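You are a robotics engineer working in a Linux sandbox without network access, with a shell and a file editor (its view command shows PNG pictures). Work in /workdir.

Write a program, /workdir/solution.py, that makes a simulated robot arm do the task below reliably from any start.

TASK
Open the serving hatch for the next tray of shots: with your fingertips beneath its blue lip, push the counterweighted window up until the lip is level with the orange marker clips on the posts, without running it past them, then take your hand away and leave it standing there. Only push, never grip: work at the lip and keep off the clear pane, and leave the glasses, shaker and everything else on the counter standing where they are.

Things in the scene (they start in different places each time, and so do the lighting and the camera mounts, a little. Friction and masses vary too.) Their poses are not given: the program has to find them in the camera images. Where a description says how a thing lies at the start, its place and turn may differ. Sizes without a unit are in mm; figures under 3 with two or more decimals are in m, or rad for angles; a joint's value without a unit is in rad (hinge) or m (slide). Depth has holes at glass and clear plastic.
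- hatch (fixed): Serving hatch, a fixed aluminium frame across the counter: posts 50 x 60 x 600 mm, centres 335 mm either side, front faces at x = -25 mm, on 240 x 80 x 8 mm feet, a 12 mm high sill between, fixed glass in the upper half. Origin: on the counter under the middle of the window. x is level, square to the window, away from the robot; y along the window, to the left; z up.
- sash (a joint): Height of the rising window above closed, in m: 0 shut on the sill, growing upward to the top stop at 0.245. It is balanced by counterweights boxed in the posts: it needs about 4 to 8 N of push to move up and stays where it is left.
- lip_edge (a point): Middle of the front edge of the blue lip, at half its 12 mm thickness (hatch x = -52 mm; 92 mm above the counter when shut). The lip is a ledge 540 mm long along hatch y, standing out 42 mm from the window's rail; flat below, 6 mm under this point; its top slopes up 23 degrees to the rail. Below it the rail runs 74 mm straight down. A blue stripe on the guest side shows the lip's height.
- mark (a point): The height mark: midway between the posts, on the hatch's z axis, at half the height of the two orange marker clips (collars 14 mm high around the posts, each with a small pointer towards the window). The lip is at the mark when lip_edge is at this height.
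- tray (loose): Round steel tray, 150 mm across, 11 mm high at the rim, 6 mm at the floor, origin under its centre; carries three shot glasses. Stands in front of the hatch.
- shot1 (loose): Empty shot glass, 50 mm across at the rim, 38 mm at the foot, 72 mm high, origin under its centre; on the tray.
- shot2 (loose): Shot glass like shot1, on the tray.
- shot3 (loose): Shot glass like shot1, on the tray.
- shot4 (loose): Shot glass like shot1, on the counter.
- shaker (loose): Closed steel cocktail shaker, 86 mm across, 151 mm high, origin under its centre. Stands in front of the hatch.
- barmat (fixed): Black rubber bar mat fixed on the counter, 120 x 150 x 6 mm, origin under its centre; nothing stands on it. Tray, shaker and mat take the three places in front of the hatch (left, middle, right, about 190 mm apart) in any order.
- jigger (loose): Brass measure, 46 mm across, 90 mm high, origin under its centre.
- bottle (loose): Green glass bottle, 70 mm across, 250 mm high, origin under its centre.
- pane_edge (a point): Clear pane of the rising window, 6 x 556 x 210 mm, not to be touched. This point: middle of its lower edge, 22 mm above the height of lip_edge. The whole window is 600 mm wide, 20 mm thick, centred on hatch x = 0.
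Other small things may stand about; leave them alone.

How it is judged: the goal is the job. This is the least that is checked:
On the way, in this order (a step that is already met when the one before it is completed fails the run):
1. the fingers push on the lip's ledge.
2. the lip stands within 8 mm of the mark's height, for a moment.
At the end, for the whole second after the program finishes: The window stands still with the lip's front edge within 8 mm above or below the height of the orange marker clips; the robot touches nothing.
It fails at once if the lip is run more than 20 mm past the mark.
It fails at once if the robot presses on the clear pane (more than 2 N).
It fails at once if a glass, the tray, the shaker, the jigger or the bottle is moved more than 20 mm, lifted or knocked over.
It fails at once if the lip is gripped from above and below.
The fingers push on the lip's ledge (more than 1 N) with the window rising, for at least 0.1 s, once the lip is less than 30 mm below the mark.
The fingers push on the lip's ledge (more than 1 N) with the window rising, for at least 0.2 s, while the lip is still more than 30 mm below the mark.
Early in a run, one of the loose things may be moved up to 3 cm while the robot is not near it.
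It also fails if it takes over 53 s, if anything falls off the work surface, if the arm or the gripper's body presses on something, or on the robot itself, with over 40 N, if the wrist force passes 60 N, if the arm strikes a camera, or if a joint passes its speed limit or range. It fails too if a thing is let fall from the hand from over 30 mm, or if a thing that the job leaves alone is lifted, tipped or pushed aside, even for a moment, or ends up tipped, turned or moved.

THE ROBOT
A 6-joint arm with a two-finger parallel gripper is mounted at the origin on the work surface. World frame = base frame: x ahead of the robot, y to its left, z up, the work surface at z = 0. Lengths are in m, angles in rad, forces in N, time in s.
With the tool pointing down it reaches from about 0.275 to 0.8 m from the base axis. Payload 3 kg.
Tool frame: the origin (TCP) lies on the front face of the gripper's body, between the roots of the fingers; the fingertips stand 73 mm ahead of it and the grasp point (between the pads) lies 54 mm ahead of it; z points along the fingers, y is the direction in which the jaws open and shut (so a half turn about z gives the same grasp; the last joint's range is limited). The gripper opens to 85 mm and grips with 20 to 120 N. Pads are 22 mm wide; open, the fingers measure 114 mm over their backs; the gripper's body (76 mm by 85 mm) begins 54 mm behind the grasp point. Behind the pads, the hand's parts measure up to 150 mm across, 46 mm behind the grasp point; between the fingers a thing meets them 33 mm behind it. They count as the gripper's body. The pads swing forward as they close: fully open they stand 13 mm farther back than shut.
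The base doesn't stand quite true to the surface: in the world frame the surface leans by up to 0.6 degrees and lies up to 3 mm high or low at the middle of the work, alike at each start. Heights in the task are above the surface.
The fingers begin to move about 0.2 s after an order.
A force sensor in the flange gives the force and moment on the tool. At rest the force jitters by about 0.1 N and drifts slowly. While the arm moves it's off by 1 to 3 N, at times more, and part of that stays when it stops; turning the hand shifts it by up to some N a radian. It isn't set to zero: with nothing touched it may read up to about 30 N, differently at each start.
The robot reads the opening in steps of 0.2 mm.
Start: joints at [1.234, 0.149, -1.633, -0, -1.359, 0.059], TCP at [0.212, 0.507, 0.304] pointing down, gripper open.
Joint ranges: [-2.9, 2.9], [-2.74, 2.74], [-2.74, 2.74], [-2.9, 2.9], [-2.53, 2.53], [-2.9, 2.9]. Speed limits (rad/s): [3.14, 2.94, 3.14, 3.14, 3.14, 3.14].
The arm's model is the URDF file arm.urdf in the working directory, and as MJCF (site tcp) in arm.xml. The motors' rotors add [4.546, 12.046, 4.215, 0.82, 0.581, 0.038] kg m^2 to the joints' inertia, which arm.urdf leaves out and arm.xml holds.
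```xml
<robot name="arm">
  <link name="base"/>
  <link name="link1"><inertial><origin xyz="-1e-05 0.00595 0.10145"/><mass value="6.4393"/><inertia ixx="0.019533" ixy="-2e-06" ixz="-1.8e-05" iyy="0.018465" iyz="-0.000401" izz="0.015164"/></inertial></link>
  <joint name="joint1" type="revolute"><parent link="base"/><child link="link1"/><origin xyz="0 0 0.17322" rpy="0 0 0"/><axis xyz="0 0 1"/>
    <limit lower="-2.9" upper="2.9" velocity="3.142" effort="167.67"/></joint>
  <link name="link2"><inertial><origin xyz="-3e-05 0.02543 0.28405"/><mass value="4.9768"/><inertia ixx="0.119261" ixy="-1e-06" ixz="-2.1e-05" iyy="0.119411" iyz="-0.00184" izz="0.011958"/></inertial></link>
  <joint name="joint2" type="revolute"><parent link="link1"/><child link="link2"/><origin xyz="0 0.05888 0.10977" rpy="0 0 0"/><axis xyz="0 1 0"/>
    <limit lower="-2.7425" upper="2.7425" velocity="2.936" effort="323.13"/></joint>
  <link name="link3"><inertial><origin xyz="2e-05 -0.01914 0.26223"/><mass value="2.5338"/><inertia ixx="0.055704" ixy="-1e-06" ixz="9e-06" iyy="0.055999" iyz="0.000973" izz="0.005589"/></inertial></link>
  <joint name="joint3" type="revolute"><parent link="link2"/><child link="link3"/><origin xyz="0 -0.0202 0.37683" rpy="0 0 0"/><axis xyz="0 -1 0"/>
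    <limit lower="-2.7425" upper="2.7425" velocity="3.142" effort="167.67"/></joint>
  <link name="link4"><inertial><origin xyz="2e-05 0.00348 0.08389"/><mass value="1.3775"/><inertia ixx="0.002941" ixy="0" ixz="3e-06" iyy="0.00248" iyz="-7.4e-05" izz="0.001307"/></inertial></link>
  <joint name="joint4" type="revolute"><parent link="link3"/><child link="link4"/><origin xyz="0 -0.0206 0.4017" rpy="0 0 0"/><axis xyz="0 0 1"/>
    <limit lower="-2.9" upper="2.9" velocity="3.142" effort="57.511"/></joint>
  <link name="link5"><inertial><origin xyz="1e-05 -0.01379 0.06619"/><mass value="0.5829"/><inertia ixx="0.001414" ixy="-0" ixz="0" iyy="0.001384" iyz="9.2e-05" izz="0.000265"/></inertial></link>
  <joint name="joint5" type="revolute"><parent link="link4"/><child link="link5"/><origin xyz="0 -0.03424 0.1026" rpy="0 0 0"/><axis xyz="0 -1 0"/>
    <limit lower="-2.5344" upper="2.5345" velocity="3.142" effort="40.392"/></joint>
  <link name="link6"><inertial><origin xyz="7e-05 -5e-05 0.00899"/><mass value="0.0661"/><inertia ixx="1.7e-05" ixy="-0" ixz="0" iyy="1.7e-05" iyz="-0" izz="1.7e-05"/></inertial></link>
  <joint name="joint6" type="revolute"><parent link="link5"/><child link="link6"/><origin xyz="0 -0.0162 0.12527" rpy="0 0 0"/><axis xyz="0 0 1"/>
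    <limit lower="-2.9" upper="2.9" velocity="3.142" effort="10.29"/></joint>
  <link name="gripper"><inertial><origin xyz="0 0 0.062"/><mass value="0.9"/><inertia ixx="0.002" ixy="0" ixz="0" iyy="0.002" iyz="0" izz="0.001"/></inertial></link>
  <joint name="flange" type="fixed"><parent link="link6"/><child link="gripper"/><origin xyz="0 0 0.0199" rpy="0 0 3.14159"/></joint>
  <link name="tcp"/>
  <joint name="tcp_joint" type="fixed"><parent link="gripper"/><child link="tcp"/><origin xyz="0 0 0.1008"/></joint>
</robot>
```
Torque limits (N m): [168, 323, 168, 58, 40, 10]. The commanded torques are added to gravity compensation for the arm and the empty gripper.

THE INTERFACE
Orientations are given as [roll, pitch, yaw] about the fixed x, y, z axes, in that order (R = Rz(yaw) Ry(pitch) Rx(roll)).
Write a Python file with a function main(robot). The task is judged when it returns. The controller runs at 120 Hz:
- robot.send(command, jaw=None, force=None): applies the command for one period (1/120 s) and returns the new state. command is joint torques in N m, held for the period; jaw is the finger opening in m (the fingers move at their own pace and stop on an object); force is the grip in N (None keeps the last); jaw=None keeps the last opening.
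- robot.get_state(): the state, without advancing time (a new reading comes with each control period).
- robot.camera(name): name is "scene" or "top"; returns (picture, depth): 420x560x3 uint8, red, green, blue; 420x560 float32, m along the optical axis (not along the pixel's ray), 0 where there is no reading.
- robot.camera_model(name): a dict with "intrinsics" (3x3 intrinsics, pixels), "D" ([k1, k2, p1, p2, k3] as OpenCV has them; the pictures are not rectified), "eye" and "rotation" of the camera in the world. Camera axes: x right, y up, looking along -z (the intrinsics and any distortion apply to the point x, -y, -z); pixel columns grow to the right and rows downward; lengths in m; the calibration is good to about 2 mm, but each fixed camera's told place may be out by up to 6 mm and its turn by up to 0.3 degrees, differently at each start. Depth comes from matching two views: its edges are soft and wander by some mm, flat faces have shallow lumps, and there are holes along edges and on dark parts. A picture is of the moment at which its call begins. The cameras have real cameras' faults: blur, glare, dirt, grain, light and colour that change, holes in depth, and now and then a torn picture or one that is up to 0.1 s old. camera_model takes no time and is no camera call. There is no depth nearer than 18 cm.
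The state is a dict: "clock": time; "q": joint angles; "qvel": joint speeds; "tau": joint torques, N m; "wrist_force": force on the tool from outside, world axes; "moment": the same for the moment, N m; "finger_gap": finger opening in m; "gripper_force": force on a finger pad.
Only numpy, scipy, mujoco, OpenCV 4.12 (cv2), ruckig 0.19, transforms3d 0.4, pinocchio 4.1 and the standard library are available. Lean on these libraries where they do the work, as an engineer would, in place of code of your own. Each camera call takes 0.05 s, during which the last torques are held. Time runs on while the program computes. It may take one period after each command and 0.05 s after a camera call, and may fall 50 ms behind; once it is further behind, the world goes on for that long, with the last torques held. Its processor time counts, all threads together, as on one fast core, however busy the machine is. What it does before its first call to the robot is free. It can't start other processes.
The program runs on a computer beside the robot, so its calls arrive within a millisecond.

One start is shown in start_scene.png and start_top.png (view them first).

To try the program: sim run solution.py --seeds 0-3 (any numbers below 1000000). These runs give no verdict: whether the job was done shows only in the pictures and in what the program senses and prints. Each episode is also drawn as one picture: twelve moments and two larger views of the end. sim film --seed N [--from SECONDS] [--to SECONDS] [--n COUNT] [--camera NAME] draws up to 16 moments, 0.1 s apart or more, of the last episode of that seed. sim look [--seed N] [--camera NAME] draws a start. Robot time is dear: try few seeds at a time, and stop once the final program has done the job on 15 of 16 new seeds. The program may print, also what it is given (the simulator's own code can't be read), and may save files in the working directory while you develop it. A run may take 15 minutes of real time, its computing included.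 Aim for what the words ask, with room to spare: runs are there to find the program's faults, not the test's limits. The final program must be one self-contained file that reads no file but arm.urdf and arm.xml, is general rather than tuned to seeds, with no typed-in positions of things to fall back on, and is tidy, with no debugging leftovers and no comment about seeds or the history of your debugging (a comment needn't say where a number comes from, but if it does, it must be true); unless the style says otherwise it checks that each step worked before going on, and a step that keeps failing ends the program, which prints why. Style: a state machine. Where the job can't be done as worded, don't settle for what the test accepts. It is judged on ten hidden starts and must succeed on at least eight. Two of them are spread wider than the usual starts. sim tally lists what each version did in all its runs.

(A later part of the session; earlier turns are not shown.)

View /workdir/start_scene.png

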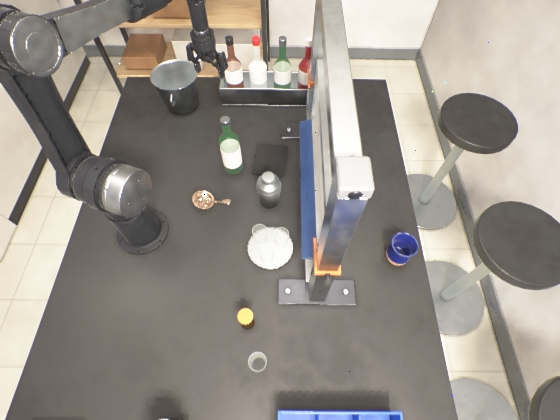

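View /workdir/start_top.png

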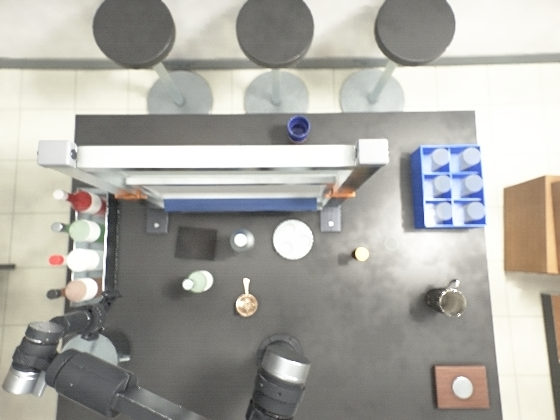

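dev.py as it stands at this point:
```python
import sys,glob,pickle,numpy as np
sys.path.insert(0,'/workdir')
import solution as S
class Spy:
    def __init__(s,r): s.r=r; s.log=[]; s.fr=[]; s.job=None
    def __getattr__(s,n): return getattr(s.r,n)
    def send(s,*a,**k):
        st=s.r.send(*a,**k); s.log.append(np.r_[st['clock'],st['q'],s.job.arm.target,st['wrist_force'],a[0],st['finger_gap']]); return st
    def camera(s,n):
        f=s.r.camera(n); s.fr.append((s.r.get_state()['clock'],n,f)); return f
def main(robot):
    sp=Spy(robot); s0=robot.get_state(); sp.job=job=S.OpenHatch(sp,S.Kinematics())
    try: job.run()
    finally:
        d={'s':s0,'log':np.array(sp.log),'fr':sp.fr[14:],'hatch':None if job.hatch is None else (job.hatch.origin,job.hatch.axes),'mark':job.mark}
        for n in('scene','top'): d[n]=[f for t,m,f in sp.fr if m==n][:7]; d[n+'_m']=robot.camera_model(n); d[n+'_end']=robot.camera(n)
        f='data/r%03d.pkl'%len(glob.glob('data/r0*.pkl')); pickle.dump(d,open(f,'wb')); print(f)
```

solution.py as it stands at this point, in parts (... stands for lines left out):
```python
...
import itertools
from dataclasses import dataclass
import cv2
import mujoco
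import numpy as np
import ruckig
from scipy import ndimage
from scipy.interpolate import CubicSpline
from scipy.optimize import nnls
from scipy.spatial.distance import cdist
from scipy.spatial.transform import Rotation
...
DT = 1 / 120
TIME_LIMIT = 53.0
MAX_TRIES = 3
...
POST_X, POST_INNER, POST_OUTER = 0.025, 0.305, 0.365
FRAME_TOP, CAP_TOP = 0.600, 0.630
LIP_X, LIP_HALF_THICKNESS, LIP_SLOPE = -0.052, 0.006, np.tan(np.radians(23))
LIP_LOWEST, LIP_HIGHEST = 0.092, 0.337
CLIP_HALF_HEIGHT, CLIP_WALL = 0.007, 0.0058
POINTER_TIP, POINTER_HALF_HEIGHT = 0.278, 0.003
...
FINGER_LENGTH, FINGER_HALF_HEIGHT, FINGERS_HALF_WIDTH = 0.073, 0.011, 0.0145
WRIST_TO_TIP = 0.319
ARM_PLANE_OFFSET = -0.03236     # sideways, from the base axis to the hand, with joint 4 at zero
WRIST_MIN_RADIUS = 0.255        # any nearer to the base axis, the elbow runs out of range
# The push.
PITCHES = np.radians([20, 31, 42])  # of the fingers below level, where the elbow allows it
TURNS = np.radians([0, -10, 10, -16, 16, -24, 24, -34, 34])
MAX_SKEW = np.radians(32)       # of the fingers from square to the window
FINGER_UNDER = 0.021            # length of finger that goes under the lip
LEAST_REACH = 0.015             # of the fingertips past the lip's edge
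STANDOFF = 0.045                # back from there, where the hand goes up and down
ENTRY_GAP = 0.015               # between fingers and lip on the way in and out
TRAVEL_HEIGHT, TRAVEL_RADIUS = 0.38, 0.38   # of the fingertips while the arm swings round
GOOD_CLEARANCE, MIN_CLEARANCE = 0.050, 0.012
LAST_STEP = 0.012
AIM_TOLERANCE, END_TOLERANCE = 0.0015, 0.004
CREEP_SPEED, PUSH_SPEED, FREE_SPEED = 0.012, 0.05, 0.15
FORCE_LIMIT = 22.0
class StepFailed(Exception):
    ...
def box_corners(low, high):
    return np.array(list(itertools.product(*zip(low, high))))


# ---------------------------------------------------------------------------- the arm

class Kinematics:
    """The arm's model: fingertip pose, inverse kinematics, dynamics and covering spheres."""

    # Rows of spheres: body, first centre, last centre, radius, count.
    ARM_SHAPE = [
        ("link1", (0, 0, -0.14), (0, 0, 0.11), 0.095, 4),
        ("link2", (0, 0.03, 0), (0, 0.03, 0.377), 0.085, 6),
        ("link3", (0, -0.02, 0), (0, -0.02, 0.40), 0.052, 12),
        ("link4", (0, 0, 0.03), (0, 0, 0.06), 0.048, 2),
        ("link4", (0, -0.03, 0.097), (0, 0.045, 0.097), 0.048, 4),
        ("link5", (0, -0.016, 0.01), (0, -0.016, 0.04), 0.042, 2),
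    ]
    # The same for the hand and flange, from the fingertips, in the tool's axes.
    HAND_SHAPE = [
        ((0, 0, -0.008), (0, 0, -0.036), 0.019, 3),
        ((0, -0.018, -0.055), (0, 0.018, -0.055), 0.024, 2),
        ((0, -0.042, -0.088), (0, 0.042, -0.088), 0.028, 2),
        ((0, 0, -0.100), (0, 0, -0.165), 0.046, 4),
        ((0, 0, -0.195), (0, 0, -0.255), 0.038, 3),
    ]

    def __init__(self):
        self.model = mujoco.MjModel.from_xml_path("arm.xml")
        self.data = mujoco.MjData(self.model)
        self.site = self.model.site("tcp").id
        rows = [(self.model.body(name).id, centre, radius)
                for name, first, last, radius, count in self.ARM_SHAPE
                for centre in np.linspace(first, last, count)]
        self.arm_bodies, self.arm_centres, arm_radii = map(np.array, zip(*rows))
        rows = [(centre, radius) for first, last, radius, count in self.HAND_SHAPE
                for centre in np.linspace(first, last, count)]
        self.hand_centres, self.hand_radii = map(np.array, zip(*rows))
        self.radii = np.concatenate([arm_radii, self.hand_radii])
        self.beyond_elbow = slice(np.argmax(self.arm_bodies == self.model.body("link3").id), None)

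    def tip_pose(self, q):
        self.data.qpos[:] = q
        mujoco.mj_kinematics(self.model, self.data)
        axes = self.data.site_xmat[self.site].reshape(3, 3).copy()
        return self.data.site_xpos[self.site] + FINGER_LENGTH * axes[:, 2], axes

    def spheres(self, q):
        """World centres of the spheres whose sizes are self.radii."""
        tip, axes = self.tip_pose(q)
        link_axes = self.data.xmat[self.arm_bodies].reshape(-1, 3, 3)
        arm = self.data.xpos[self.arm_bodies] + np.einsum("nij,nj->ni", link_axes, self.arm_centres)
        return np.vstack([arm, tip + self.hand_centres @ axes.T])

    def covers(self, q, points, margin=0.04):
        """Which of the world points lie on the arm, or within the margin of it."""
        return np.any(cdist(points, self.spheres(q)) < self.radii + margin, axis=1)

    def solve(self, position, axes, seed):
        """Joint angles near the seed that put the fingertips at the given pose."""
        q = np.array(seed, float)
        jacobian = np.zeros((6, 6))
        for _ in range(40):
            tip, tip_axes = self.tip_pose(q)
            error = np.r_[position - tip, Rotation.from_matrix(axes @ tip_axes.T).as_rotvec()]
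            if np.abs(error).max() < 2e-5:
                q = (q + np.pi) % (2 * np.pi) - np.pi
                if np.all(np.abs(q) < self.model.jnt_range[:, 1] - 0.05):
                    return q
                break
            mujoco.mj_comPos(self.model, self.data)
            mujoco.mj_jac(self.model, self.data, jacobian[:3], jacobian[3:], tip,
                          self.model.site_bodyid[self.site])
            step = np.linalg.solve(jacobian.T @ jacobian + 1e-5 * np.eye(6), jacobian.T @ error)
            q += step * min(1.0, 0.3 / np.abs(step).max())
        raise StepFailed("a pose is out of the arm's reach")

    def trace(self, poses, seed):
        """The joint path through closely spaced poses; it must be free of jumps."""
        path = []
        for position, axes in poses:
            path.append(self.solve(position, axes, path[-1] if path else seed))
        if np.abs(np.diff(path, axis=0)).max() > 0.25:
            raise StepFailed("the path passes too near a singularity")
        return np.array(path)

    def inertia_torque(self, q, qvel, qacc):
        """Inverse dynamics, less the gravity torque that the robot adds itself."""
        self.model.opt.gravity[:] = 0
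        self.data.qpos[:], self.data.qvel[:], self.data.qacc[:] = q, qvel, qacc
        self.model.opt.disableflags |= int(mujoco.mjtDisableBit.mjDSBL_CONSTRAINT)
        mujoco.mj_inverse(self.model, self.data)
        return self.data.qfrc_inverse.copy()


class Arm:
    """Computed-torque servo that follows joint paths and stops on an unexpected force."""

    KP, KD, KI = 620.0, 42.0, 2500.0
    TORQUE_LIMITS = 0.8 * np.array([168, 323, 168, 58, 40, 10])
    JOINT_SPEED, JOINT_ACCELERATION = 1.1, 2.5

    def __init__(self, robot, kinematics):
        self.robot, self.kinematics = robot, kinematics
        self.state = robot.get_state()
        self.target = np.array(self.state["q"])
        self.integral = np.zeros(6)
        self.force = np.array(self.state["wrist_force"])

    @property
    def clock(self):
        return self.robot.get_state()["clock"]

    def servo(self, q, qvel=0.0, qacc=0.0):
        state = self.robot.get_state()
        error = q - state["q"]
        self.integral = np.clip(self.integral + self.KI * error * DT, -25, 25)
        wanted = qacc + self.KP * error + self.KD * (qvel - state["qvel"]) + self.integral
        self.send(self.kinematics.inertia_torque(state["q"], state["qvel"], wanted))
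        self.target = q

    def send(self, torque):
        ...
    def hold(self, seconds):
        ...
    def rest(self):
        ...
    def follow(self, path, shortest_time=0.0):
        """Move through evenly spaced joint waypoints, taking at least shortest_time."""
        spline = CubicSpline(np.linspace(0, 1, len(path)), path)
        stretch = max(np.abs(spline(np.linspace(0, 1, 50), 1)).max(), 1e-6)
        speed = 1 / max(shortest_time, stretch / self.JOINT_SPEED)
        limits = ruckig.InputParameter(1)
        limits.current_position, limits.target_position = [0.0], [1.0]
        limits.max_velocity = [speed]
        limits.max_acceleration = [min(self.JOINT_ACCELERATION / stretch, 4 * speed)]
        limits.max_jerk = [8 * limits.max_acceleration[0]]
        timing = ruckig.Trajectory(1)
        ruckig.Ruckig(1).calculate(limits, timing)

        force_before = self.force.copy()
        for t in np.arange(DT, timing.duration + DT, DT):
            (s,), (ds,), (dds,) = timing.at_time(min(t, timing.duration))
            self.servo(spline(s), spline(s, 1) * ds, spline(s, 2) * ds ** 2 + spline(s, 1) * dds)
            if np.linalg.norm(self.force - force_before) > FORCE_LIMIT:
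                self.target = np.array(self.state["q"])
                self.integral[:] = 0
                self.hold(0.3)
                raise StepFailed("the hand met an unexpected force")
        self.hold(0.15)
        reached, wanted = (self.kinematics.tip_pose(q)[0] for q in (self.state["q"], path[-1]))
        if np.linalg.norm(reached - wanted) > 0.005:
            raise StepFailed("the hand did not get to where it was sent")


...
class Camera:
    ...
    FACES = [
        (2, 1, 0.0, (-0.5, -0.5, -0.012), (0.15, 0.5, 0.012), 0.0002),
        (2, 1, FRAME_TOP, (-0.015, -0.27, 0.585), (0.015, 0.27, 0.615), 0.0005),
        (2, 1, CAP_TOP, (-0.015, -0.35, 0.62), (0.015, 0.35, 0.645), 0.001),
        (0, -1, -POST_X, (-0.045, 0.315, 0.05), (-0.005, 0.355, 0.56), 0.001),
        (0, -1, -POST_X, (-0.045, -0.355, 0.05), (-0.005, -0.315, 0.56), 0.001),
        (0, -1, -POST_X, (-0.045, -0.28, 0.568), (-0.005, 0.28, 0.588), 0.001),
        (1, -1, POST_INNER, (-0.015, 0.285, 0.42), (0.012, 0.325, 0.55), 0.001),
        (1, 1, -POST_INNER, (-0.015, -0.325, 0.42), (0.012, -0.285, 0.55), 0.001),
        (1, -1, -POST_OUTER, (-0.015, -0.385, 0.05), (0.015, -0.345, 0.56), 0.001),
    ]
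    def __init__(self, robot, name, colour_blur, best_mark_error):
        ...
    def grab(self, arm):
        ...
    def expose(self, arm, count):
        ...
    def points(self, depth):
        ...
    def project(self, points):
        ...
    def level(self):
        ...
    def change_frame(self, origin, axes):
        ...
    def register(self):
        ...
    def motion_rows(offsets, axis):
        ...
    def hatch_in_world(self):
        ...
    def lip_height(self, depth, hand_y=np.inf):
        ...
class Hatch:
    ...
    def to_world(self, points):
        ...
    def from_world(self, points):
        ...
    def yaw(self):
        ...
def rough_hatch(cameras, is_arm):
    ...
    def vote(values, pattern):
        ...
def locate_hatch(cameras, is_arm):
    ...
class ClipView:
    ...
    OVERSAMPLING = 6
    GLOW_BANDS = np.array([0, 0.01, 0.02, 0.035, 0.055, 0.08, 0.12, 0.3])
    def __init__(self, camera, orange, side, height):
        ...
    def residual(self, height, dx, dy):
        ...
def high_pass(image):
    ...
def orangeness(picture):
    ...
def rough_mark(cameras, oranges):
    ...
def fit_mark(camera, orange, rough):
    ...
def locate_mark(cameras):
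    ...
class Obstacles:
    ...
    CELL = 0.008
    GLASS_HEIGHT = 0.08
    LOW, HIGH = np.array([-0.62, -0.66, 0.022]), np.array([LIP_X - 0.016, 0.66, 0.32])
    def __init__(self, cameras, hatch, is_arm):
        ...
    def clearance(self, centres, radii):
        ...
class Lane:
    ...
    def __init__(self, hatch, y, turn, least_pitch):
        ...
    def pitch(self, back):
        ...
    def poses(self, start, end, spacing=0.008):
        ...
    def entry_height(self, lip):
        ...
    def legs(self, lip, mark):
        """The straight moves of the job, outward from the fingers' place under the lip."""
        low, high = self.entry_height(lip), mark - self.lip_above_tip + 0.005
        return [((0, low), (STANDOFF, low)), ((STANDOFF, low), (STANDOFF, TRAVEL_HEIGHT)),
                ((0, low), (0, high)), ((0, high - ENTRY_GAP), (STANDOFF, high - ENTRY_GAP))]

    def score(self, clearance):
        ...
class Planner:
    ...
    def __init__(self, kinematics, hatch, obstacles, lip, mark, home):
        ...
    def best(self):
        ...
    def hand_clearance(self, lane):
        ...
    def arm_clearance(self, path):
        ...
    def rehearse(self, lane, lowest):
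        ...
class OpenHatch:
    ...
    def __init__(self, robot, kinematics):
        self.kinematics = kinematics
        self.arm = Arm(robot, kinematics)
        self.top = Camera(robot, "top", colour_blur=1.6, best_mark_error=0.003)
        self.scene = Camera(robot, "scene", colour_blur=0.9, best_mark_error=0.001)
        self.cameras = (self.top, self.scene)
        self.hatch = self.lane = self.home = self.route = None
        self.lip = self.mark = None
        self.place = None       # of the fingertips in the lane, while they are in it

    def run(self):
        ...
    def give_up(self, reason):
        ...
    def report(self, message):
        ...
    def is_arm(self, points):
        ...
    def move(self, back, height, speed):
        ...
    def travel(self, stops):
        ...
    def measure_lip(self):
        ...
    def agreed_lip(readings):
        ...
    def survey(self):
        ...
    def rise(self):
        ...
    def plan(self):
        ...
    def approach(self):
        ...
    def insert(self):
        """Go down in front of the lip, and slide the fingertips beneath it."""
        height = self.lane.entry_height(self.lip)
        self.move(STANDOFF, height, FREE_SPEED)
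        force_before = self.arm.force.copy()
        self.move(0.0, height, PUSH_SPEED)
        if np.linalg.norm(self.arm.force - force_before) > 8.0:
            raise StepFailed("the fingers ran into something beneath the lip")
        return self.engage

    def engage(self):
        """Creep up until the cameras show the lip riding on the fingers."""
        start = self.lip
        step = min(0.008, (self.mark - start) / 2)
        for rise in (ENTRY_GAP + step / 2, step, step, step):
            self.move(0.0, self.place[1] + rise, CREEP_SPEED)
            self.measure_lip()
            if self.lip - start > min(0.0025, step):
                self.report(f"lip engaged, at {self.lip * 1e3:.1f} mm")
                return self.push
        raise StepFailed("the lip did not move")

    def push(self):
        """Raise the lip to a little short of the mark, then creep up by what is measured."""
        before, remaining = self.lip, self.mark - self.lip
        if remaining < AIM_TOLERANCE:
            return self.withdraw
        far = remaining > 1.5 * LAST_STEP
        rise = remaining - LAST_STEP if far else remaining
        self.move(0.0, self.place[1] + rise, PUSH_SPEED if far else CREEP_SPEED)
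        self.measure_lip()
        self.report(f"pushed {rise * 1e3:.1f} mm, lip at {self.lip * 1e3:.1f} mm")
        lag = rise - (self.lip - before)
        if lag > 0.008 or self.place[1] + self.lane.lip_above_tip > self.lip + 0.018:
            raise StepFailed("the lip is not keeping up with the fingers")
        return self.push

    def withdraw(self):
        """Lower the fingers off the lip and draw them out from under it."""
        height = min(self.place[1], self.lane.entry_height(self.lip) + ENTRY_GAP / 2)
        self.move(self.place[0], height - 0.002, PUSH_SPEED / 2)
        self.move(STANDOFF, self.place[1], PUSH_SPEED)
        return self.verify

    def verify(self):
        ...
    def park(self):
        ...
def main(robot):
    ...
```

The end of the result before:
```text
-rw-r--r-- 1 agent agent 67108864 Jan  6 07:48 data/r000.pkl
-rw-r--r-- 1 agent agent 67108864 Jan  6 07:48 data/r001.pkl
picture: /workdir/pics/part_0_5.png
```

```bash
cd /workdir; sed -i "s/'fr':sp.fr\[14:\]/'fr':sp.fr[14:20],'lane':None if job.lane is None else (job.lane.foot,job.lane.forward)/" dev.py; sim run dev.py --seeds 5; cat > lg.py <<'E'
import sys,pickle,numpy as np,solution as S
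np.set_printoptions(precision=1,suppress=True,linewidth=170)
K=S.Kinematics(); d=pickle.load(open(sys.argv[1],'rb')); L=d['log']; o,R=d['hatch']; t0,t1,dt=map(float,sys.argv[2:5])
f0=L[np.searchsorted(L[:,0],t0):][:12,13:16].mean(0)
for t in np.arange(t0,t1,dt):
    i=np.searchsorted(L[:,0],t); r=L[i]; p=K.tip_pose(r[1:7])[0]; pt=K.tip_pose(r[7:13])[0]
    print('%.2f'%r[0],(p-o)@R*1e3,'err',(p-pt)@R*1e3,'F',(L[i-2:i+3,13:16].mean(0)-f0)@R,'qe',(r[1:7]-r[7:13])*1e3,'q4,5',r[4:6])
E
python3 lg.py data/r000.pkl 12 21 0.15; python3 lg.py data/r000.pkl 0.1 12 0.4
```

```text
seed 5: ran (45.15 s, 0.89 s of it while the program computed)
  peaks (forces smoothed over 0.04 s; joint_speed as a share of its limit): {'wrist_N': 25.42, 'joint_speed': 0.35}
  printed:
    [  2.0 s] lip at 92.9 mm, mark at 229.8 +/- 1.4 mm
    [  4.5 s] lane at y = 190 mm, 17 deg from square, 29 mm clear
    [ 17.1 s] lip engaged, at 96.3 mm
    [ 19.1 s] push failed: the hand met an unexpected force
    [ 25.4 s] hand off, lip -57.7 mm from the mark
    [ 32.7 s] lip engaged, at 175.7 mm
    [ 34.7 s] pushed 42.2 mm, lip at 218.3 mm
    [ 36.8 s] pushed 11.5 mm, lip at 230.0 mm
    [ 40.0 s] hand off, lip +0.4 mm from the mark
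    [ 43.8 s] done
    data/r000.pkl
seed 5 drawn, picture: /workdir/pics/film_15_5.png
1 run
12.00 [-59.7 186.6  49.8] err [1.  0.1 0.2] F [ 0.1 -0.1  0.1] qe [-0.4  1.6  2.1 -0.1 -0.7 17.3] q4,5 [-2.3 -0.2]
12.15 [-52.8 188.8  49.7] err [0.8 0.1 0.1] F [ 0.1 -0.1  0.4] qe [-0.4  1.4  1.9  0.5  0.   6. ] q4,5 [-2.3 -0.2]
12.30 [-48.7 190.1  49.6] err [ 0.3  0.  -0. ] F [-0.2 -0.1 -0. ] qe [-0.2  0.6  0.8  0.3  0.1  1.2] q4,5 [-2.3 -0.2]
12.46 [-48.1 190.3  49.5] err [ 0.1 -0.  -0. ] F [-0.1 -0.1 -0.1] qe [-0.1  0.2  0.1  0.2  0.  -0.5] q4,5 [-2.3 -0.2]
12.61 [-48.1 190.3  49.5] err [ 0.1 -0.  -0.1] F [-0.1 -0.1 -0.1] qe [-0.1  0.2  0.1  0.2  0.1 -0.7] q4,5 [-2.3 -0.2]
12.76 [-48.  190.2  49.5] err [ 0.1 -0.2 -0.3] F [-0.3 -0.   0.1] qe [-0.2  0.7  0.3  0.1 -0.1  0.9] q4,5 [-2.3 -0.2]
12.91 [-47.8 189.4  49.3] err [ 0.3 -0.9 -1.7] F [-0.1 -0.1 -0.3] qe [-0.9  3.3  0.8  1.1 -0.8  0.2] q4,5 [-2.2 -0.2]
13.06 [-47.2 189.4  52. ] err [ 0.9 -0.9 -0.9] F [ 0.   0.1 -0.2] qe [-1.9  2.4  1.7  1.1  0.7 -1.9] q4,5 [-2.2 -0.2]
13.21 [-46.2 189.3  55.2] err [ 1.9 -1.1  0.6] F [ 0.1  0.1 -0.6] qe [-2.9  0.9  2.5  1.1  1.1 -1.9] q4,5 [-2.2 -0.2]
13.36 [-45.8 189.9  58. ] err [ 2.3 -0.5  1.6] F [ 0.3  0.1 -0.3] qe [-2.5  0.2  3.3  1.2  1.2 -1.6] q4,5 [-2.2 -0.2]
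13.51 [-46.9 190.3  59.3] err [ 1.2 -0.   1. ] F [ 0.1 -0.2 -0.3] qe [-1.  -0.1  1.8  1.4  0.7 -1.5] q4,5 [-2.2 -0.2]
13.66 [-47.6 190.4  60.6] err [0.5 0.  0.5] F [ 0.3 -0.2 -0.3] qe [-0.3 -0.3  0.7  1.5  0.3 -1.4] q4,5 [-2.2 -0.2]
13.81 [-47.9 190.4  62.2] err [0.2 0.  0.3] F [ 0.4 -0.  -0.5] qe [-0.  -0.4  0.2  1.5  0.2 -1.4] q4,5 [-2.2 -0.2]
13.96 [-48.  190.4  63.9] err [0.1 0.  0.3] F [ 0.3 -0.1 -0.1] qe [ 0.1 -0.4  0.   1.6  0.1 -1.4] q4,5 [-2.2 -0.2]
14.11 [-48.1 190.4  65.6] err [0.  0.  0.2] F [-0.   0.1 -0.2] qe [ 0.1 -0.4 -0.   1.5  0.1 -1.4] q4,5 [-2.1 -0.2]
14.26 [-48.1 190.4  67.4] err [0.  0.  0.2] F [ 0.4 -0.  -0.4] qe [ 0.1 -0.4 -0.   1.4  0.1 -1.4] q4,5 [-2.1 -0.2]
14.41 [-48.1 190.4  68.4] err [-0.  -0.   0.1] F [ 0.3 -0.  -0.4] qe [ 0.1 -0.2 -0.   0.8  0.1 -1.1] q4,5 [-2.1 -0.2]
14.56 [-48.1 190.4  68.6] err [-0. -0.  0.] F [ 0.2 -0.  -0.4] qe [ 0.  -0.  -0.   0.4  0.  -1.1] q4,5 [-2.1 -0.2]
14.71 [-48.1 190.4  68.6] err [-0. -0.  0.] F [ 0.1 -0.1 -0.5] qe [ 0.  -0.1 -0.   0.4  0.1 -1.1] q4,5 [-2.1 -0.2]
14.87 [-48.1 190.4  68.6] err [-0. -0.  0.] F [ 0.1 -0.  -0.5] qe [ 0.  -0.1 -0.   0.4  0.  -1.1] q4,5 [-2.1 -0.2]
15.01 [-48.1 190.4  68.6] err [-0. -0.  0.] F [ 0.  -0.1 -0.4] qe [ 0.  -0.1 -0.   0.4  0.  -1.1] q4,5 [-2.1 -0.2]
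15.17 [-48.1 190.4  68.6] err [-0. -0.  0.] F [ 0.1  0.  -0.4] qe [ 0.  -0.1 -0.   0.4  0.  -1.1] q4,5 [-2.1 -0.2]
15.31 [-48.1 190.4  68.6] err [-0. -0.  0.] F [-0.  -0.1 -0.4] qe [ 0.  -0.1 -0.   0.4  0.1 -1.1] q4,5 [-2.1 -0.2]
15.46 [-48.  190.4  68.7] err [ 0. -0. -0.] F [-0.1  0.  -0.6] qe [-0.1  0.1  0.1 -0.2 -0.   0.3] q4,5 [-2.1 -0.2]
15.61 [-47.8 190.4  70.3] err [ 0.3 -0.   0.4] F [ 0.1  0.2 -0.5] qe [ 0.  -0.3  0.2  0.9 -0.6  1.9] q4,5 [-2.1 -0.2]
15.76 [-48.2 190.5  71.7] err [-0.1  0.1  0.1] F [ 0.1 -0.1 -0.5] qe [ 0.3 -0.4 -0.2  1.2  0.1 -0.9] q4,5 [-2.1 -0.2]
15.91 [-48.5 190.6  73.1] err [-0.5  0.1 -0.3] F [-0.4 -0.1 -4.1] qe [ 0.2 -0.2 -0.4  1.6  1.2 -1.2] q4,5 [-2.1 -0.2]
16.06 [-48.7 190.6  74.7] err [-0.6  0.1 -0.5] F [-0.8 -0.1 -4.8] qe [ 0.2 -0.1 -0.6  1.6  1.5 -1. ] q4,5 [-2.1 -0.2]
16.21 [-48.5 190.6  76. ] err [-0.5  0.1 -0.4] F [-1.9 -0.6 -4.8] qe [ 0.2 -0.  -0.4  0.9  1.1 -0.8] q4,5 [-2.  -0.2]
16.36 [-48.5 190.6  76.2] err [-0.4  0.1 -0.4] F [-2.4 -0.6 -4.9] qe [ 0.1  0.  -0.3  0.5  1.1 -0.9] q4,5 [-2.  -0.2]
16.56 [-48.5 190.6  76.2] err [-0.4  0.1 -0.4] F [-2.3 -0.5 -4.9] qe [ 0.1 -0.  -0.3  0.5  1.1 -1. ] q4,5 [-2.  -0.2]
16.66 [-48.5 190.6  76.2] err [-0.4  0.1 -0.4] F [-2.4 -0.6 -4.9] qe [ 0.1 -0.  -0.3  0.5  1.1 -1. ] q4,5 [-2.  -0.2]
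16.86 [-48.5 190.6  76.2] err [-0.4  0.1 -0.3] F [-2.4 -0.6 -4.7] qe [ 0.1 -0.  -0.3  0.5  1.1 -1. ] q4,5 [-2.  -0.2]
16.96 [-48.5 190.6  76.2] err [-0.4  0.1 -0.3] F [-2.5 -0.7 -4.8] qe [ 0.1 -0.  -0.3  0.5  1.1 -1. ] q4,5 [-2.  -0.2]
17.11 [-48.5 190.6  76.2] err [-0.4  0.1 -0.3] F [-2.4 -0.7 -4.7] qe [ 0.1 -0.  -0.4  0.5  1.1 -1. ] q4,5 [-2.  -0.2]
17.26 [-48.2 190.6  77.5] err [-0.2  0.1  0.1] F [-5.  -0.3 -5.4] qe [ 0.1 -0.5 -0.2  1.7  0.9  0.6] q4,5 [-2.  -0.2]
17.41 [-48.1 190.6  83. ] err [-0.   0.1  0.7] F [-7.8 -0.3 -5.2] qe [ 0.8 -1.3 -0.2  5.  -0.3 -1.4] q4,5 [-2.  -0.2]
17.56 [-48.1 190.7  90.5] err [-0.   0.1  0.8] F [-8.2 -0.9 -5.2] qe [ 0.9 -1.4 -0.2  6.  -0.6 -2.9] q4,5 [-1.9 -0.2]
17.71 [-48.  190.7  97.9] err [-0.1  0.1  0.8] F [-8.  -1.3 -5.7] qe [ 0.8 -1.5 -0.1  7.3 -0.  -5. ] q4,5 [-1.8 -0.2]
17.86 [-48.2 190.8 105.2] err [-0.2  0.1  0.5] F [-5.5 -2.6 -5.8] qe [ 0.5 -1.6 -0.2  8.1  1.3 -5.1] q4,5 [-1.8 -0.2]
18.01 [-48.8 191.1 112.1] err [-0.9  0.3 -0.1] F [-0.1 -1.6 -4.9] qe [ 0.1 -1.7 -1.   8.4  3.9 -4.8] q4,5 [-1.7 -0.2]
18.16 [-49.8 191.1 118.6] err [-1.9  0.4 -1.1] F [-0.5  0.8 -4.8] qe [ 0.6 -1.8 -2.8  8.1  4.4 -5.6] q4,5 [-1.6 -0.2]
18.31 [-49.7 191.  126. ] err [-1.8  0.2 -1.1] F [-4.7  0.9 -5.4] qe [ 1.1 -1.7 -2.8  7.9  2.7 -6.2] q4,5 [-1.6 -0.2]
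18.46 [-49.3 191.1 134. ] err [-1.4  0.2 -0.7] F [-11.1  -1.1  -5.4] qe [ 1.3 -1.5 -2.   8.3  1.4 -5.6] q4,5 [-1.5 -0.2]
18.61 [-49.  191.1 141.7] err [-1.2  0.2 -0.5] F [-17.9  -1.9  -5.3] qe [ 1.4 -1.4 -1.4  8.3  0.5 -5.1] q4,5 [-1.4 -0.2]
18.76 [-48.8 191.1 149.4] err [-1.   0.1 -0.3] F [-23.4  -3.   -5.4] qe [ 1.4 -1.3 -1.   8.1 -0.3 -4.8] q4,5 [-1.3 -0.3]
18.91 [-48.7 191.  152.8] err [ 0.  -0.1  0.4] F [-8.2  2.3 -3.5] qe [ 0.2 -0.7  0.3  4.6 -0.2 -2. ] q4,5 [-1.3 -0.3]
19.06 [-48.7 191.  152.8] err [ 0.  -0.1  0.4] F [-8.3  2.3 -3.5] qe [ 0.2 -0.7  0.3  4.6 -0.2 -2. ] q4,5 [-1.3 -0.3]
19.21 [-48.7 191.3 153. ] err [-0.1  0.5  0.6] F [-8.8 -2.8 -4.1] qe [  1.3  -0.5   1.    4.1  -1.1 -10.8] q4,5 [-1.3 -0.3]
19.36 [-48.7 191.6 152. ] err [0.  0.8 1.2] F [-1.6  0.2 -0.4] qe [  2.   -0.7   0.7  -3.4  -2.8 -17.9] q4,5 [-1.3 -0.3]
19.51 [-48.1 190.8 148.4] err [0.5 0.1 0.9] F [ 0.2 -0.1 -0.1] qe [  0.8   0.    1.   -4.5  -3.  -10.6] q4,5 [-1.4 -0.3]
19.66 [-48.4 190.7 144. ] err [0.3 0.  0.2] F [0.3 0.4 0.2] qe [ 0.1  0.4  0.3 -4.  -1.1 -2.8] q4,5 [-1.4 -0.2]
19.81 [-48.6 190.7 139.8] err [ 0.1  0.  -0.2] F [0.5 0.1 0.4] qe [-0.2  0.6 -0.  -3.9 -0.1  1.5] q4,5 [-1.4 -0.2]
19.96 [-48.7 190.6 135.9] err [ 0.   0.  -0.3] F [ 0.3 -0.3  0.2] qe [-0.3  0.7 -0.1 -4.   0.2  3.1] q4,5 [-1.5 -0.2]
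20.11 [-48.7 190.6 132.1] err [-0.   0.  -0.4] F [-0.1 -0.2  0.4] qe [-0.4  0.7 -0.2 -4.   0.3  3.7] q4,5 [-1.5 -0.2]
20.26 [-48.7 190.6 128.3] err [-0.   0.  -0.4] F [ 0.2 -0.2  0.3] qe [-0.4  0.7 -0.2 -4.   0.4  3.8] q4,5 [-1.5 -0.2]
20.41 [-48.8 190.6 124.6] err [-0.   0.  -0.4] F [ 0.3 -0.2  0.3] qe [-0.4  0.7 -0.2 -4.1  0.3  3.9] q4,5 [-1.6 -0.2]
20.56 [-48.8 190.5 120.8] err [-0.  -0.  -0.4] F [ 0.5 -0.1  0.6] qe [-0.4  0.8 -0.2 -4.1  0.3  3.9] q4,5 [-1.6 -0.2]
20.71 [-48.8 190.5 117.1] err [-0.   0.  -0.4] F [ 0.2 -0.7  0.2] qe [-0.4  0.8 -0.1 -4.2  0.3  3.9] q4,5 [-1.7 -0.2]
20.86 [-48.8 190.5 113.3] err [-0.   0.  -0.4] F [ 0.4 -0.1  0.5] qe [-0.4  0.8 -0.1 -4.2  0.3  3.9] q4,5 [-1.7 -0.2]
0.12 [-476.3  348.   229.3] err [ 0. -0. -0.] F [nan nan nan] qe [-0.  0. -0.  0.  0.  0.] q4,5 [ 0.  -1.4]
0.52 [-476.3  348.   229.3] err [-0. -0.  0.] F [ 0.1  0.1 -0. ] qe [-0. -0. -0.  0. -0.  0.] q4,5 [ 0.  -1.4]
0.90 [-476.3  348.   229.3] err [-0. -0. -0.] F [ 0.  0. -0.] qe [ 0.  0. -0.  0. -0.  0.] q4,5 [ 0.  -1.4]
1.31 [-476.3  348.   229.3] err [-0. -0. -0.] F [-0.   0.1 -0. ] qe [-0.  0. -0.  0. -0.  0.] q4,5 [ 0.  -1.4]
2.00 [-476.3  348.   229.3] err [-0.  0.  0.] F [ 0.  -0.1 -0. ] qe [ 0. -0.  0. -0.  0.  0.] q4,5 [ 0.  -1.4]
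2.10 [-476.3  348.1  229.4] err [ 0.   0.  -0.8] F [-0.  -0.2 -0.6] qe [ 0.   0.5 -1.  -0.   1.5  0. ] q4,5 [ 0.  -1.4]
2.51 [-476.1  348.6  279.2] err [0.1 0.2 1.9] F [ 0.2 -0.4 -0.2] qe [ 0.  -0.3  3.5 -0.  -3.4 -0. ] q4,5 [ 0.  -1.5]
2.91 [-476.   348.7  339.7] err [-0.  -0.   2.5] F [ 0.7 -0.3 -0.5] qe [ 0.  -0.1  4.9 -0.  -4.9 -0. ] q4,5 [ 0.  -1.6]
3.31 [-476.   348.6  380.1] err [-0.1 -0.5  1.4] F [-0.  -0.2  0.1] qe [ 0.  -2.5  0.1 -0.  -0.8 -0. ] q4,5 [ 0.  -1.7]
3.70 [-475.9  348.8  379.2] err [-0.1 -0.2  0.3] F [ 0.1 -0.2 -0.4] qe [-0.  -0.4  0.1  0.  -0.6 -0. ] q4,5 [ 0.  -1.7]
4.10 [-475.9  348.8  379.2] err [-0.1 -0.2  0.3] F [ 0.1 -0.3 -0.4] qe [ 0.  -0.4  0.1 -0.  -0.6 -0. ] q4,5 [ 0.  -1.7]
4.50 [-475.9  348.8  379.2] err [-0.1  0.1 -0. ] F [-0.2 -0.1 -0.4] qe [ 0.2  0.2  0.1  0.   0.  -0. ] q4,5 [ 0.  -1.7]
4.90 [-400.8  262.1  387.2] err [ 4.6 -5.6  0.4] F [-0.5  3.1 -1.2] qe [-13.2  -8.7  -7.9   0.    1.9  -6.7] q4,5 [ 0.  -1.7]
5.30 [-327.9   60.8  385.2] err [ 0.6 -5.9 -0.4] F [ 2.3 -1.1 -0.4] qe [-12.3  -8.   -7.4  -0.1  -0.3 -11.3] q4,5 [ 0.  -1.7]
5.70 [-326.1   10.   380.7] err [ 0.2 -0.9  0. ] F [ 1.8 -0.  -0. ] qe [-2.1 -1.  -0.7 -0.   0.1  0. ] q4,5 [ 0.  -1.7]
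6.10 [-307.9   14.4  375.4] err [ 0.2 -1.2 -0. ] F [ 0.9 -0.2 -0.1] qe [-3.9 -1.9 -1.4  1.3  0.7  2.4] q4,5 [-0.  -1.6]
6.50 [-193.9   58.9  359.6] err [ 4.2  2.3 -0.1] F [ 1.  -1.3 -0.7] qe [ 2.2  2.6 -2.  -7.7 16.1  5.9] q4,5 [-0.2 -1.2]
6.90 [-105.4  143.4  373. ] err [2.  3.6 0.8] F [-0.7 -0.5 -1.1] qe [ 2.4  2.4 -1.6 -7.5 14.2  4.7] q4,5 [-0.5 -0.8]
7.30 [-89.9 179.8 380.6] err [0.3 0.6 0.4] F [-1.8 -1.9 -0.3] qe [ 0.4  0.2 -0.1 -1.9  2.1  5.3] q4,5 [-0.5 -0.7]
7.70 [-90.6 179.6 375.1] err [-0.4  0.3 -1. ] F [-1.7 -1.7  0.1] qe [ 0.7  0.3 -1.4 -0.4  0.8 -1.6] q4,5 [-0.5 -0.7]
8.10 [-91.7 181.1 338.7] err [-1.4  2.  -1.9] F [-1.4 -1.4  0. ] qe [ 3.7  1.  -2.9 -2.7  2.7  2.2] q4,5 [-0.6 -0.6]
8.50 [-90.6 179.  294.7] err [-0.2  0.2 -1.9] F [-1.7 -1.3  0.1] qe [ 0.2  1.5 -2.7 -4.   3.4  4. ] q4,5 [-0.7 -0.5]
8.90 [-90.6 178.5 250.6] err [-0.1  0.  -1.9] F [-1.5 -1.3  0.3] qe [-0.4  2.  -2.5 -5.8  3.5  5.4] q4,5 [-0.8 -0.4]
9.30 [-90.8 178.2 206.5] err [-0.1  0.  -1.9] F [-1.7 -1.5  0.3] qe [-0.8  2.5 -2.1 -8.9  3.3  7.1] q4,5 [-1.  -0.4]
9.71 [-91.  177.9 161.4] err [-0.2  0.1 -2. ] F [-1.  -1.1  0.3] qe [ -1.5   3.   -1.6 -13.6   2.8   6.5] q4,5 [-1.3 -0.3]
10.10 [-91.1 177.6 118.2] err [-0.2  0.  -2. ] F [-1.5 -1.3  0.4] qe [ -2.    3.5  -0.7 -17.4   1.5   5.2] q4,5 [-1.7 -0.2]
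10.50 [-94.6 177.   70.8] err [-3.6 -0.3 -5.4] F [-2.1 -1.2 -0.3] qe [ -1.7   3.7  -4.1 -15.7   5.9   4.2] q4,5 [-2.1 -0.2]
10.90 [-91.9 177.2  49.3] err [-0.7  0.1 -1. ] F [-1.9 -1.6  0. ] qe [-0.4  0.8 -0.6 -4.6  1.4  5.3] q4,5 [-2.3 -0.3]
11.30 [-90.6 177.7  49.9] err [0.1 0.4 0.1] F [-2.  -1.2 -0.2] qe [ 0.1  0.4  0.5 -3.1 -0.2  5.9] q4,5 [-2.3 -0.3]
11.71 [-72.7 181.9  50.9] err [ 2.  -0.3  1.2] F [-2.1 -1.6  0.1] qe [-0.4  1.5  1.9 -4.7 -6.2 22.6] q4,5 [-2.3 -0.3]
/workdir/lg.py:7: RuntimeWarning: Mean of empty slice.
  print('%.2f'%r[0],(p-o)@R*1e3,'err',(p-pt)@R*1e3,'F',(L[i-2:i+3,13:16].mean(0)-f0)@R,'qe',(r[1:7]-r[7:13])*1e3,'q4,5',r[4:6])
numpy/_core/_methods.py:136: RuntimeWarning: invalid value encountered in divide
  ret = um.true_divide(
```

```bash
cd /workdir; cat > p.py <<'E'
s=open('solution.py').read()
def rep(a,b):
    global s
    assert a in s,a
    s=s.replace(a,b)
rep('''        jacobian = np.zeros((6, 6))
        for _ in range(40):''','''        for _ in range(40):''')
rep('''            mujoco.mj_comPos(self.model, self.data)
            mujoco.mj_jac(self.model, self.data, jacobian[:3], jacobian[3:], tip,
                          self.model.site_bodyid[self.site])
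''','''            jacobian = self.jacobian(q)
''')
rep('''    def spheres(self, q):''','''    def jacobian(self, q):
        tip, _ = self.tip_pose(q)
        jacobian = np.zeros((6, 6))
        mujoco.mj_comPos(self.model, self.data)
        mujoco.mj_jac(self.model, self.data, jacobian[:3], jacobian[3:], tip, self.model.site_bodyid[self.site])
        return jacobian

    def spheres(self, q):''')
rep('''        self.model.opt.gravity[:] = 0
''','')
rep('''        self.model.opt.disableflags |= int(mujoco.mjtDisableBit.mjDSBL_CONSTRAINT)
''','')
rep('''        self.data = mujoco.MjData(self.model)
''','''        self.model.opt.gravity[:] = 0
        self.model.opt.disableflags |= int(mujoco.mjtDisableBit.mjDSBL_CONSTRAINT)
        self.data = mujoco.MjData(self.model)
''')
rep('''    JOINT_SPEED, JOINT_ACCELERATION = 1.1, 2.5
''','''    JOINT_SPEED, JOINT_ACCELERATION = 1.1, 2.5
    YIELD_FORCE, YIELD_RATE, YIELD_LIMIT = 5.0, 0.0007, 0.004    # N, m/s per N, m
''')
rep('''        self.force = np.array(self.state["wrist_force"])
''','''        self.force = np.array(self.state["wrist_force"])
        self.soft_direction = self.free_force = None
        self.yielded, self.give = 0.0, np.zeros(6)
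''')
rep('''    def servo(self, q, qvel=0.0, qacc=0.0):
        state = self.robot.get_state()
        error = q - state["q"]
''','''    def soften(self, direction):
        """From now on give way to a force along this direction; None makes the arm stiff again."""
        self.soft_direction, self.free_force, self.yielded = direction, self.force.copy(), 0.0

    def update_give(self, q):
        if self.soft_direction is None:
            self.give *= 0.98
            return
        excess = (self.force - self.free_force) @ self.soft_direction - self.YIELD_FORCE
        step = np.clip(self.YIELD_RATE * excess * DT, -self.yielded, self.YIELD_LIMIT - self.yielded)
        self.yielded += step
        self.give[:3] = np.linalg.solve(self.kinematics.jacobian(q)[:3, :3], self.yielded * self.soft_direction)

    def servo(self, q, qvel=0.0, qacc=0.0):
        state = self.robot.get_state()
        self.update_give(q)
        error = q + self.give - state["q"]
''')
rep('''                self.target = np.array(self.state["q"])
''','''                self.target = self.state["q"] - self.give
''')
rep('(self.state["q"], path[-1]))','(self.state["q"], path[-1] + self.give))')
rep('''        height = min(self.place[1], self.lane.entry_height(self.lip) + ENTRY_GAP / 2)
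        self.move(self.place[0], height - 0.002, PUSH_SPEED / 2)
''','''        self.move(self.place[0], self.place[1] - RELEASE_DROP, PUSH_SPEED / 2)
        self.arm.soften(None)
''')
rep("ENTRY_GAP = 0.015               # between fingers and lip on the way in and out","ENTRY_GAP = 0.013               # between fingers and lip on the way in\nRELEASE_DROP = 0.008            # and on the way out\nRETRY_REACH = 0.003             # farther under the lip at each new try")
rep("((0, high - ENTRY_GAP), (STANDOFF, high - ENTRY_GAP))","((0, high - RELEASE_DROP), (STANDOFF, high - RELEASE_DROP))")
rep('''        self.move(0.0, height, PUSH_SPEED)
''','''        self.move(-RETRY_REACH * min(self.entries, 2), height, PUSH_SPEED)
        self.entries += 1
''')
rep("self.move(0.0, self.place[1]","self.move(self.place[0], self.place[1]")
rep('''        self.place = None       # of''','''        self.entries = 0
        self.place = None       # of''')
rep('''        start = self.lip
''','''        # The sloping fingers would wedge against the lip's edge if they were held stiffly.
        self.arm.soften(-self.hatch.axes[:, 0])
        start = self.lip
''')
rep("for rise in (ENTRY_GAP + step / 2, step, step, step):","for rise in (ENTRY_GAP + step, step, step, step):")
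rep("step = min(0.008, (self.mark - start) / 2)","step = np.clip((self.mark - start) / 2, 0.004, 0.008)")
rep("min(0.0025, step)","0.002")
rep('''f"lip engaged, at {self.lip * 1e3:.1f} mm")''','''f"lip engaged at {self.lip * 1e3:.1f} mm")''')
open('solution.py','w').write(s)
E
python3 p.py; cat >> dev.py <<'E'
        if job.lane: print('pitch %.0f turn %.0f'%tuple(np.degrees([job.lane.pitch(0),job.lane.turn])),'q4',job.route[-1][3].round(1))
_m=S.OpenHatch.measure_lip
def m(s):
    _m(s)
    if s.place[0]<.01: print('        contact model err %.1f yielded %.1f F'%((s.lip-s.place[1]-s.lane.lip_above_tip)*1e3,s.arm.yielded*1e3),((s.arm.force-s.arm.free_force)@s.hatch.axes).round(1))
S.OpenHatch.measure_lip=m
E
sim run dev.py --seeds 5,20,21,22
```

```text
seed 5: ran (30.59 s, 0.58 s of it while the program computed)
  peaks (forces smoothed over 0.04 s; joint_speed as a share of its limit): {'wrist_N': 13.64, 'joint_speed': 0.35}
  printed:
    [  1.6 s] lip at 93.1 mm, mark at 229.1 +/- 1.4 mm
    [  4.1 s] lane at y = 190 mm, 17 deg from square, 32 mm clear
            contact model err -7.8 yielded 0.0 F [ 0.1  0.1 -2.8]
            contact model err -8.1 yielded 0.0 F [-1.4 -0.3 -4.7]
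    [ 16.9 s] lip engaged at 101.0 mm
            contact model err -10.1 yielded 2.2 F [-4.9  3.7 -4.6]
    [ 20.4 s] pushed 116.1 mm, lip at 215.2 mm
            contact model err -10.0 yielded 2.3 F [-5.   2.3 -4.9]
    [ 22.7 s] pushed 14.0 mm, lip at 229.2 mm
    [ 25.6 s] hand off, lip +0.1 mm from the mark
    [ 29.2 s] done
    data/r003.pkl
    pitch 42 turn -16 q4 -0.5
seed 20: ran (27.55 s, 0.53 s of it while the program computed)
  peaks (forces smoothed over 0.04 s; joint_speed as a share of its limit): {'wrist_N': 8.92, 'joint_speed': 0.35}
  printed:
    [  1.7 s] lip at 126.0 mm, mark at 185.2 +/- 1.1 mm
    [  4.1 s] lane at y = -30 mm, -5 deg from square, 63 mm clear
            contact model err -0.5 yielded 0.0 F [-1.7 -0.5 -4.5]
    [ 14.9 s] lip engaged at 133.5 mm
            contact model err -0.2 yielded 0.0 F [-4.5 -3.7 -4.2]
    [ 16.8 s] pushed 39.8 mm, lip at 173.5 mm
            contact model err -0.1 yielded 0.0 F [-2.2 -5.  -4.4]
    [ 18.9 s] pushed 11.7 mm, lip at 185.3 mm
    [ 21.8 s] hand off, lip +0.1 mm from the mark
    [ 26.1 s] done
    data/r001.pkl
    pitch 20 turn 0 q4 -0.0
seed 21: ran (27.77 s, 0.63 s of it while the program computed)
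  peaks (forces smoothed over 0.04 s; joint_speed as a share of its limit): {'wrist_N': 8.69, 'joint_speed': 0.35}
  printed:
    [  1.7 s] lip at 138.8 mm, mark at 232.3 +/- 1.6 mm
    [  4.2 s] lane at y = 190 mm, 5 deg from square, 68 mm clear
            contact model err 5.1 yielded 0.0 F [-0.6 -4.8 -4.8]
    [ 14.7 s] lip engaged at 151.9 mm
            contact model err 4.1 yielded 0.0 F [-2.1 -1.8 -4.7]
    [ 17.2 s] pushed 68.3 mm, lip at 219.3 mm
            contact model err 5.0 yielded 0.4 F [-4.8 -2.1 -4.8]
    [ 19.4 s] pushed 13.0 mm, lip at 233.1 mm
    [ 22.3 s] hand off, lip +0.9 mm from the mark
    [ 26.4 s] done
    data/r002.pkl
    pitch 31 turn -16 q4 -0.9
seed 22: ran (31.09 s, 0.88 s of it while the program computed)
  peaks (forces smoothed over 0.04 s; joint_speed as a share of its limit): {'wrist_N': 10.29, 'joint_speed': 0.35}
  printed:
    [  1.9 s] lip at 93.5 mm, mark at 292.1 +/- 1.4 mm
    [  4.4 s] lane at y = -230 mm, 1 deg from square, 46 mm clear
            contact model err -6.5 yielded 0.0 F [-0.9 -0.  -5.3]
            contact model err -6.2 yielded 0.0 F [-3.6 -1.4 -5.1]
    [ 16.9 s] lip engaged at 103.3 mm
            contact model err -6.9 yielded 1.2 F [-4.8  2.4 -5.5]
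    [ 21.6 s] pushed 176.8 mm, lip at 279.4 mm
            contact model err -6.9 yielded 1.2 F [-4.8 -0.6 -5.4]
    [ 23.8 s] pushed 12.7 mm, lip at 292.1 mm
    [ 26.7 s] hand off, lip +0.2 mm from the mark
    [ 29.7 s] done
    data/r004.pkl
    pitch 42 turn 16 q4 0.5
seed 5 drawn, picture: /workdir/pics/film_19_5.png
seed 20 drawn, picture: /workdir/pics/film_19_20.png
seed 21 drawn, picture: /workdir/pics/film_19_21.png
seed 22 drawn, picture: /workdir/pics/film_19_22.png
4 run
```

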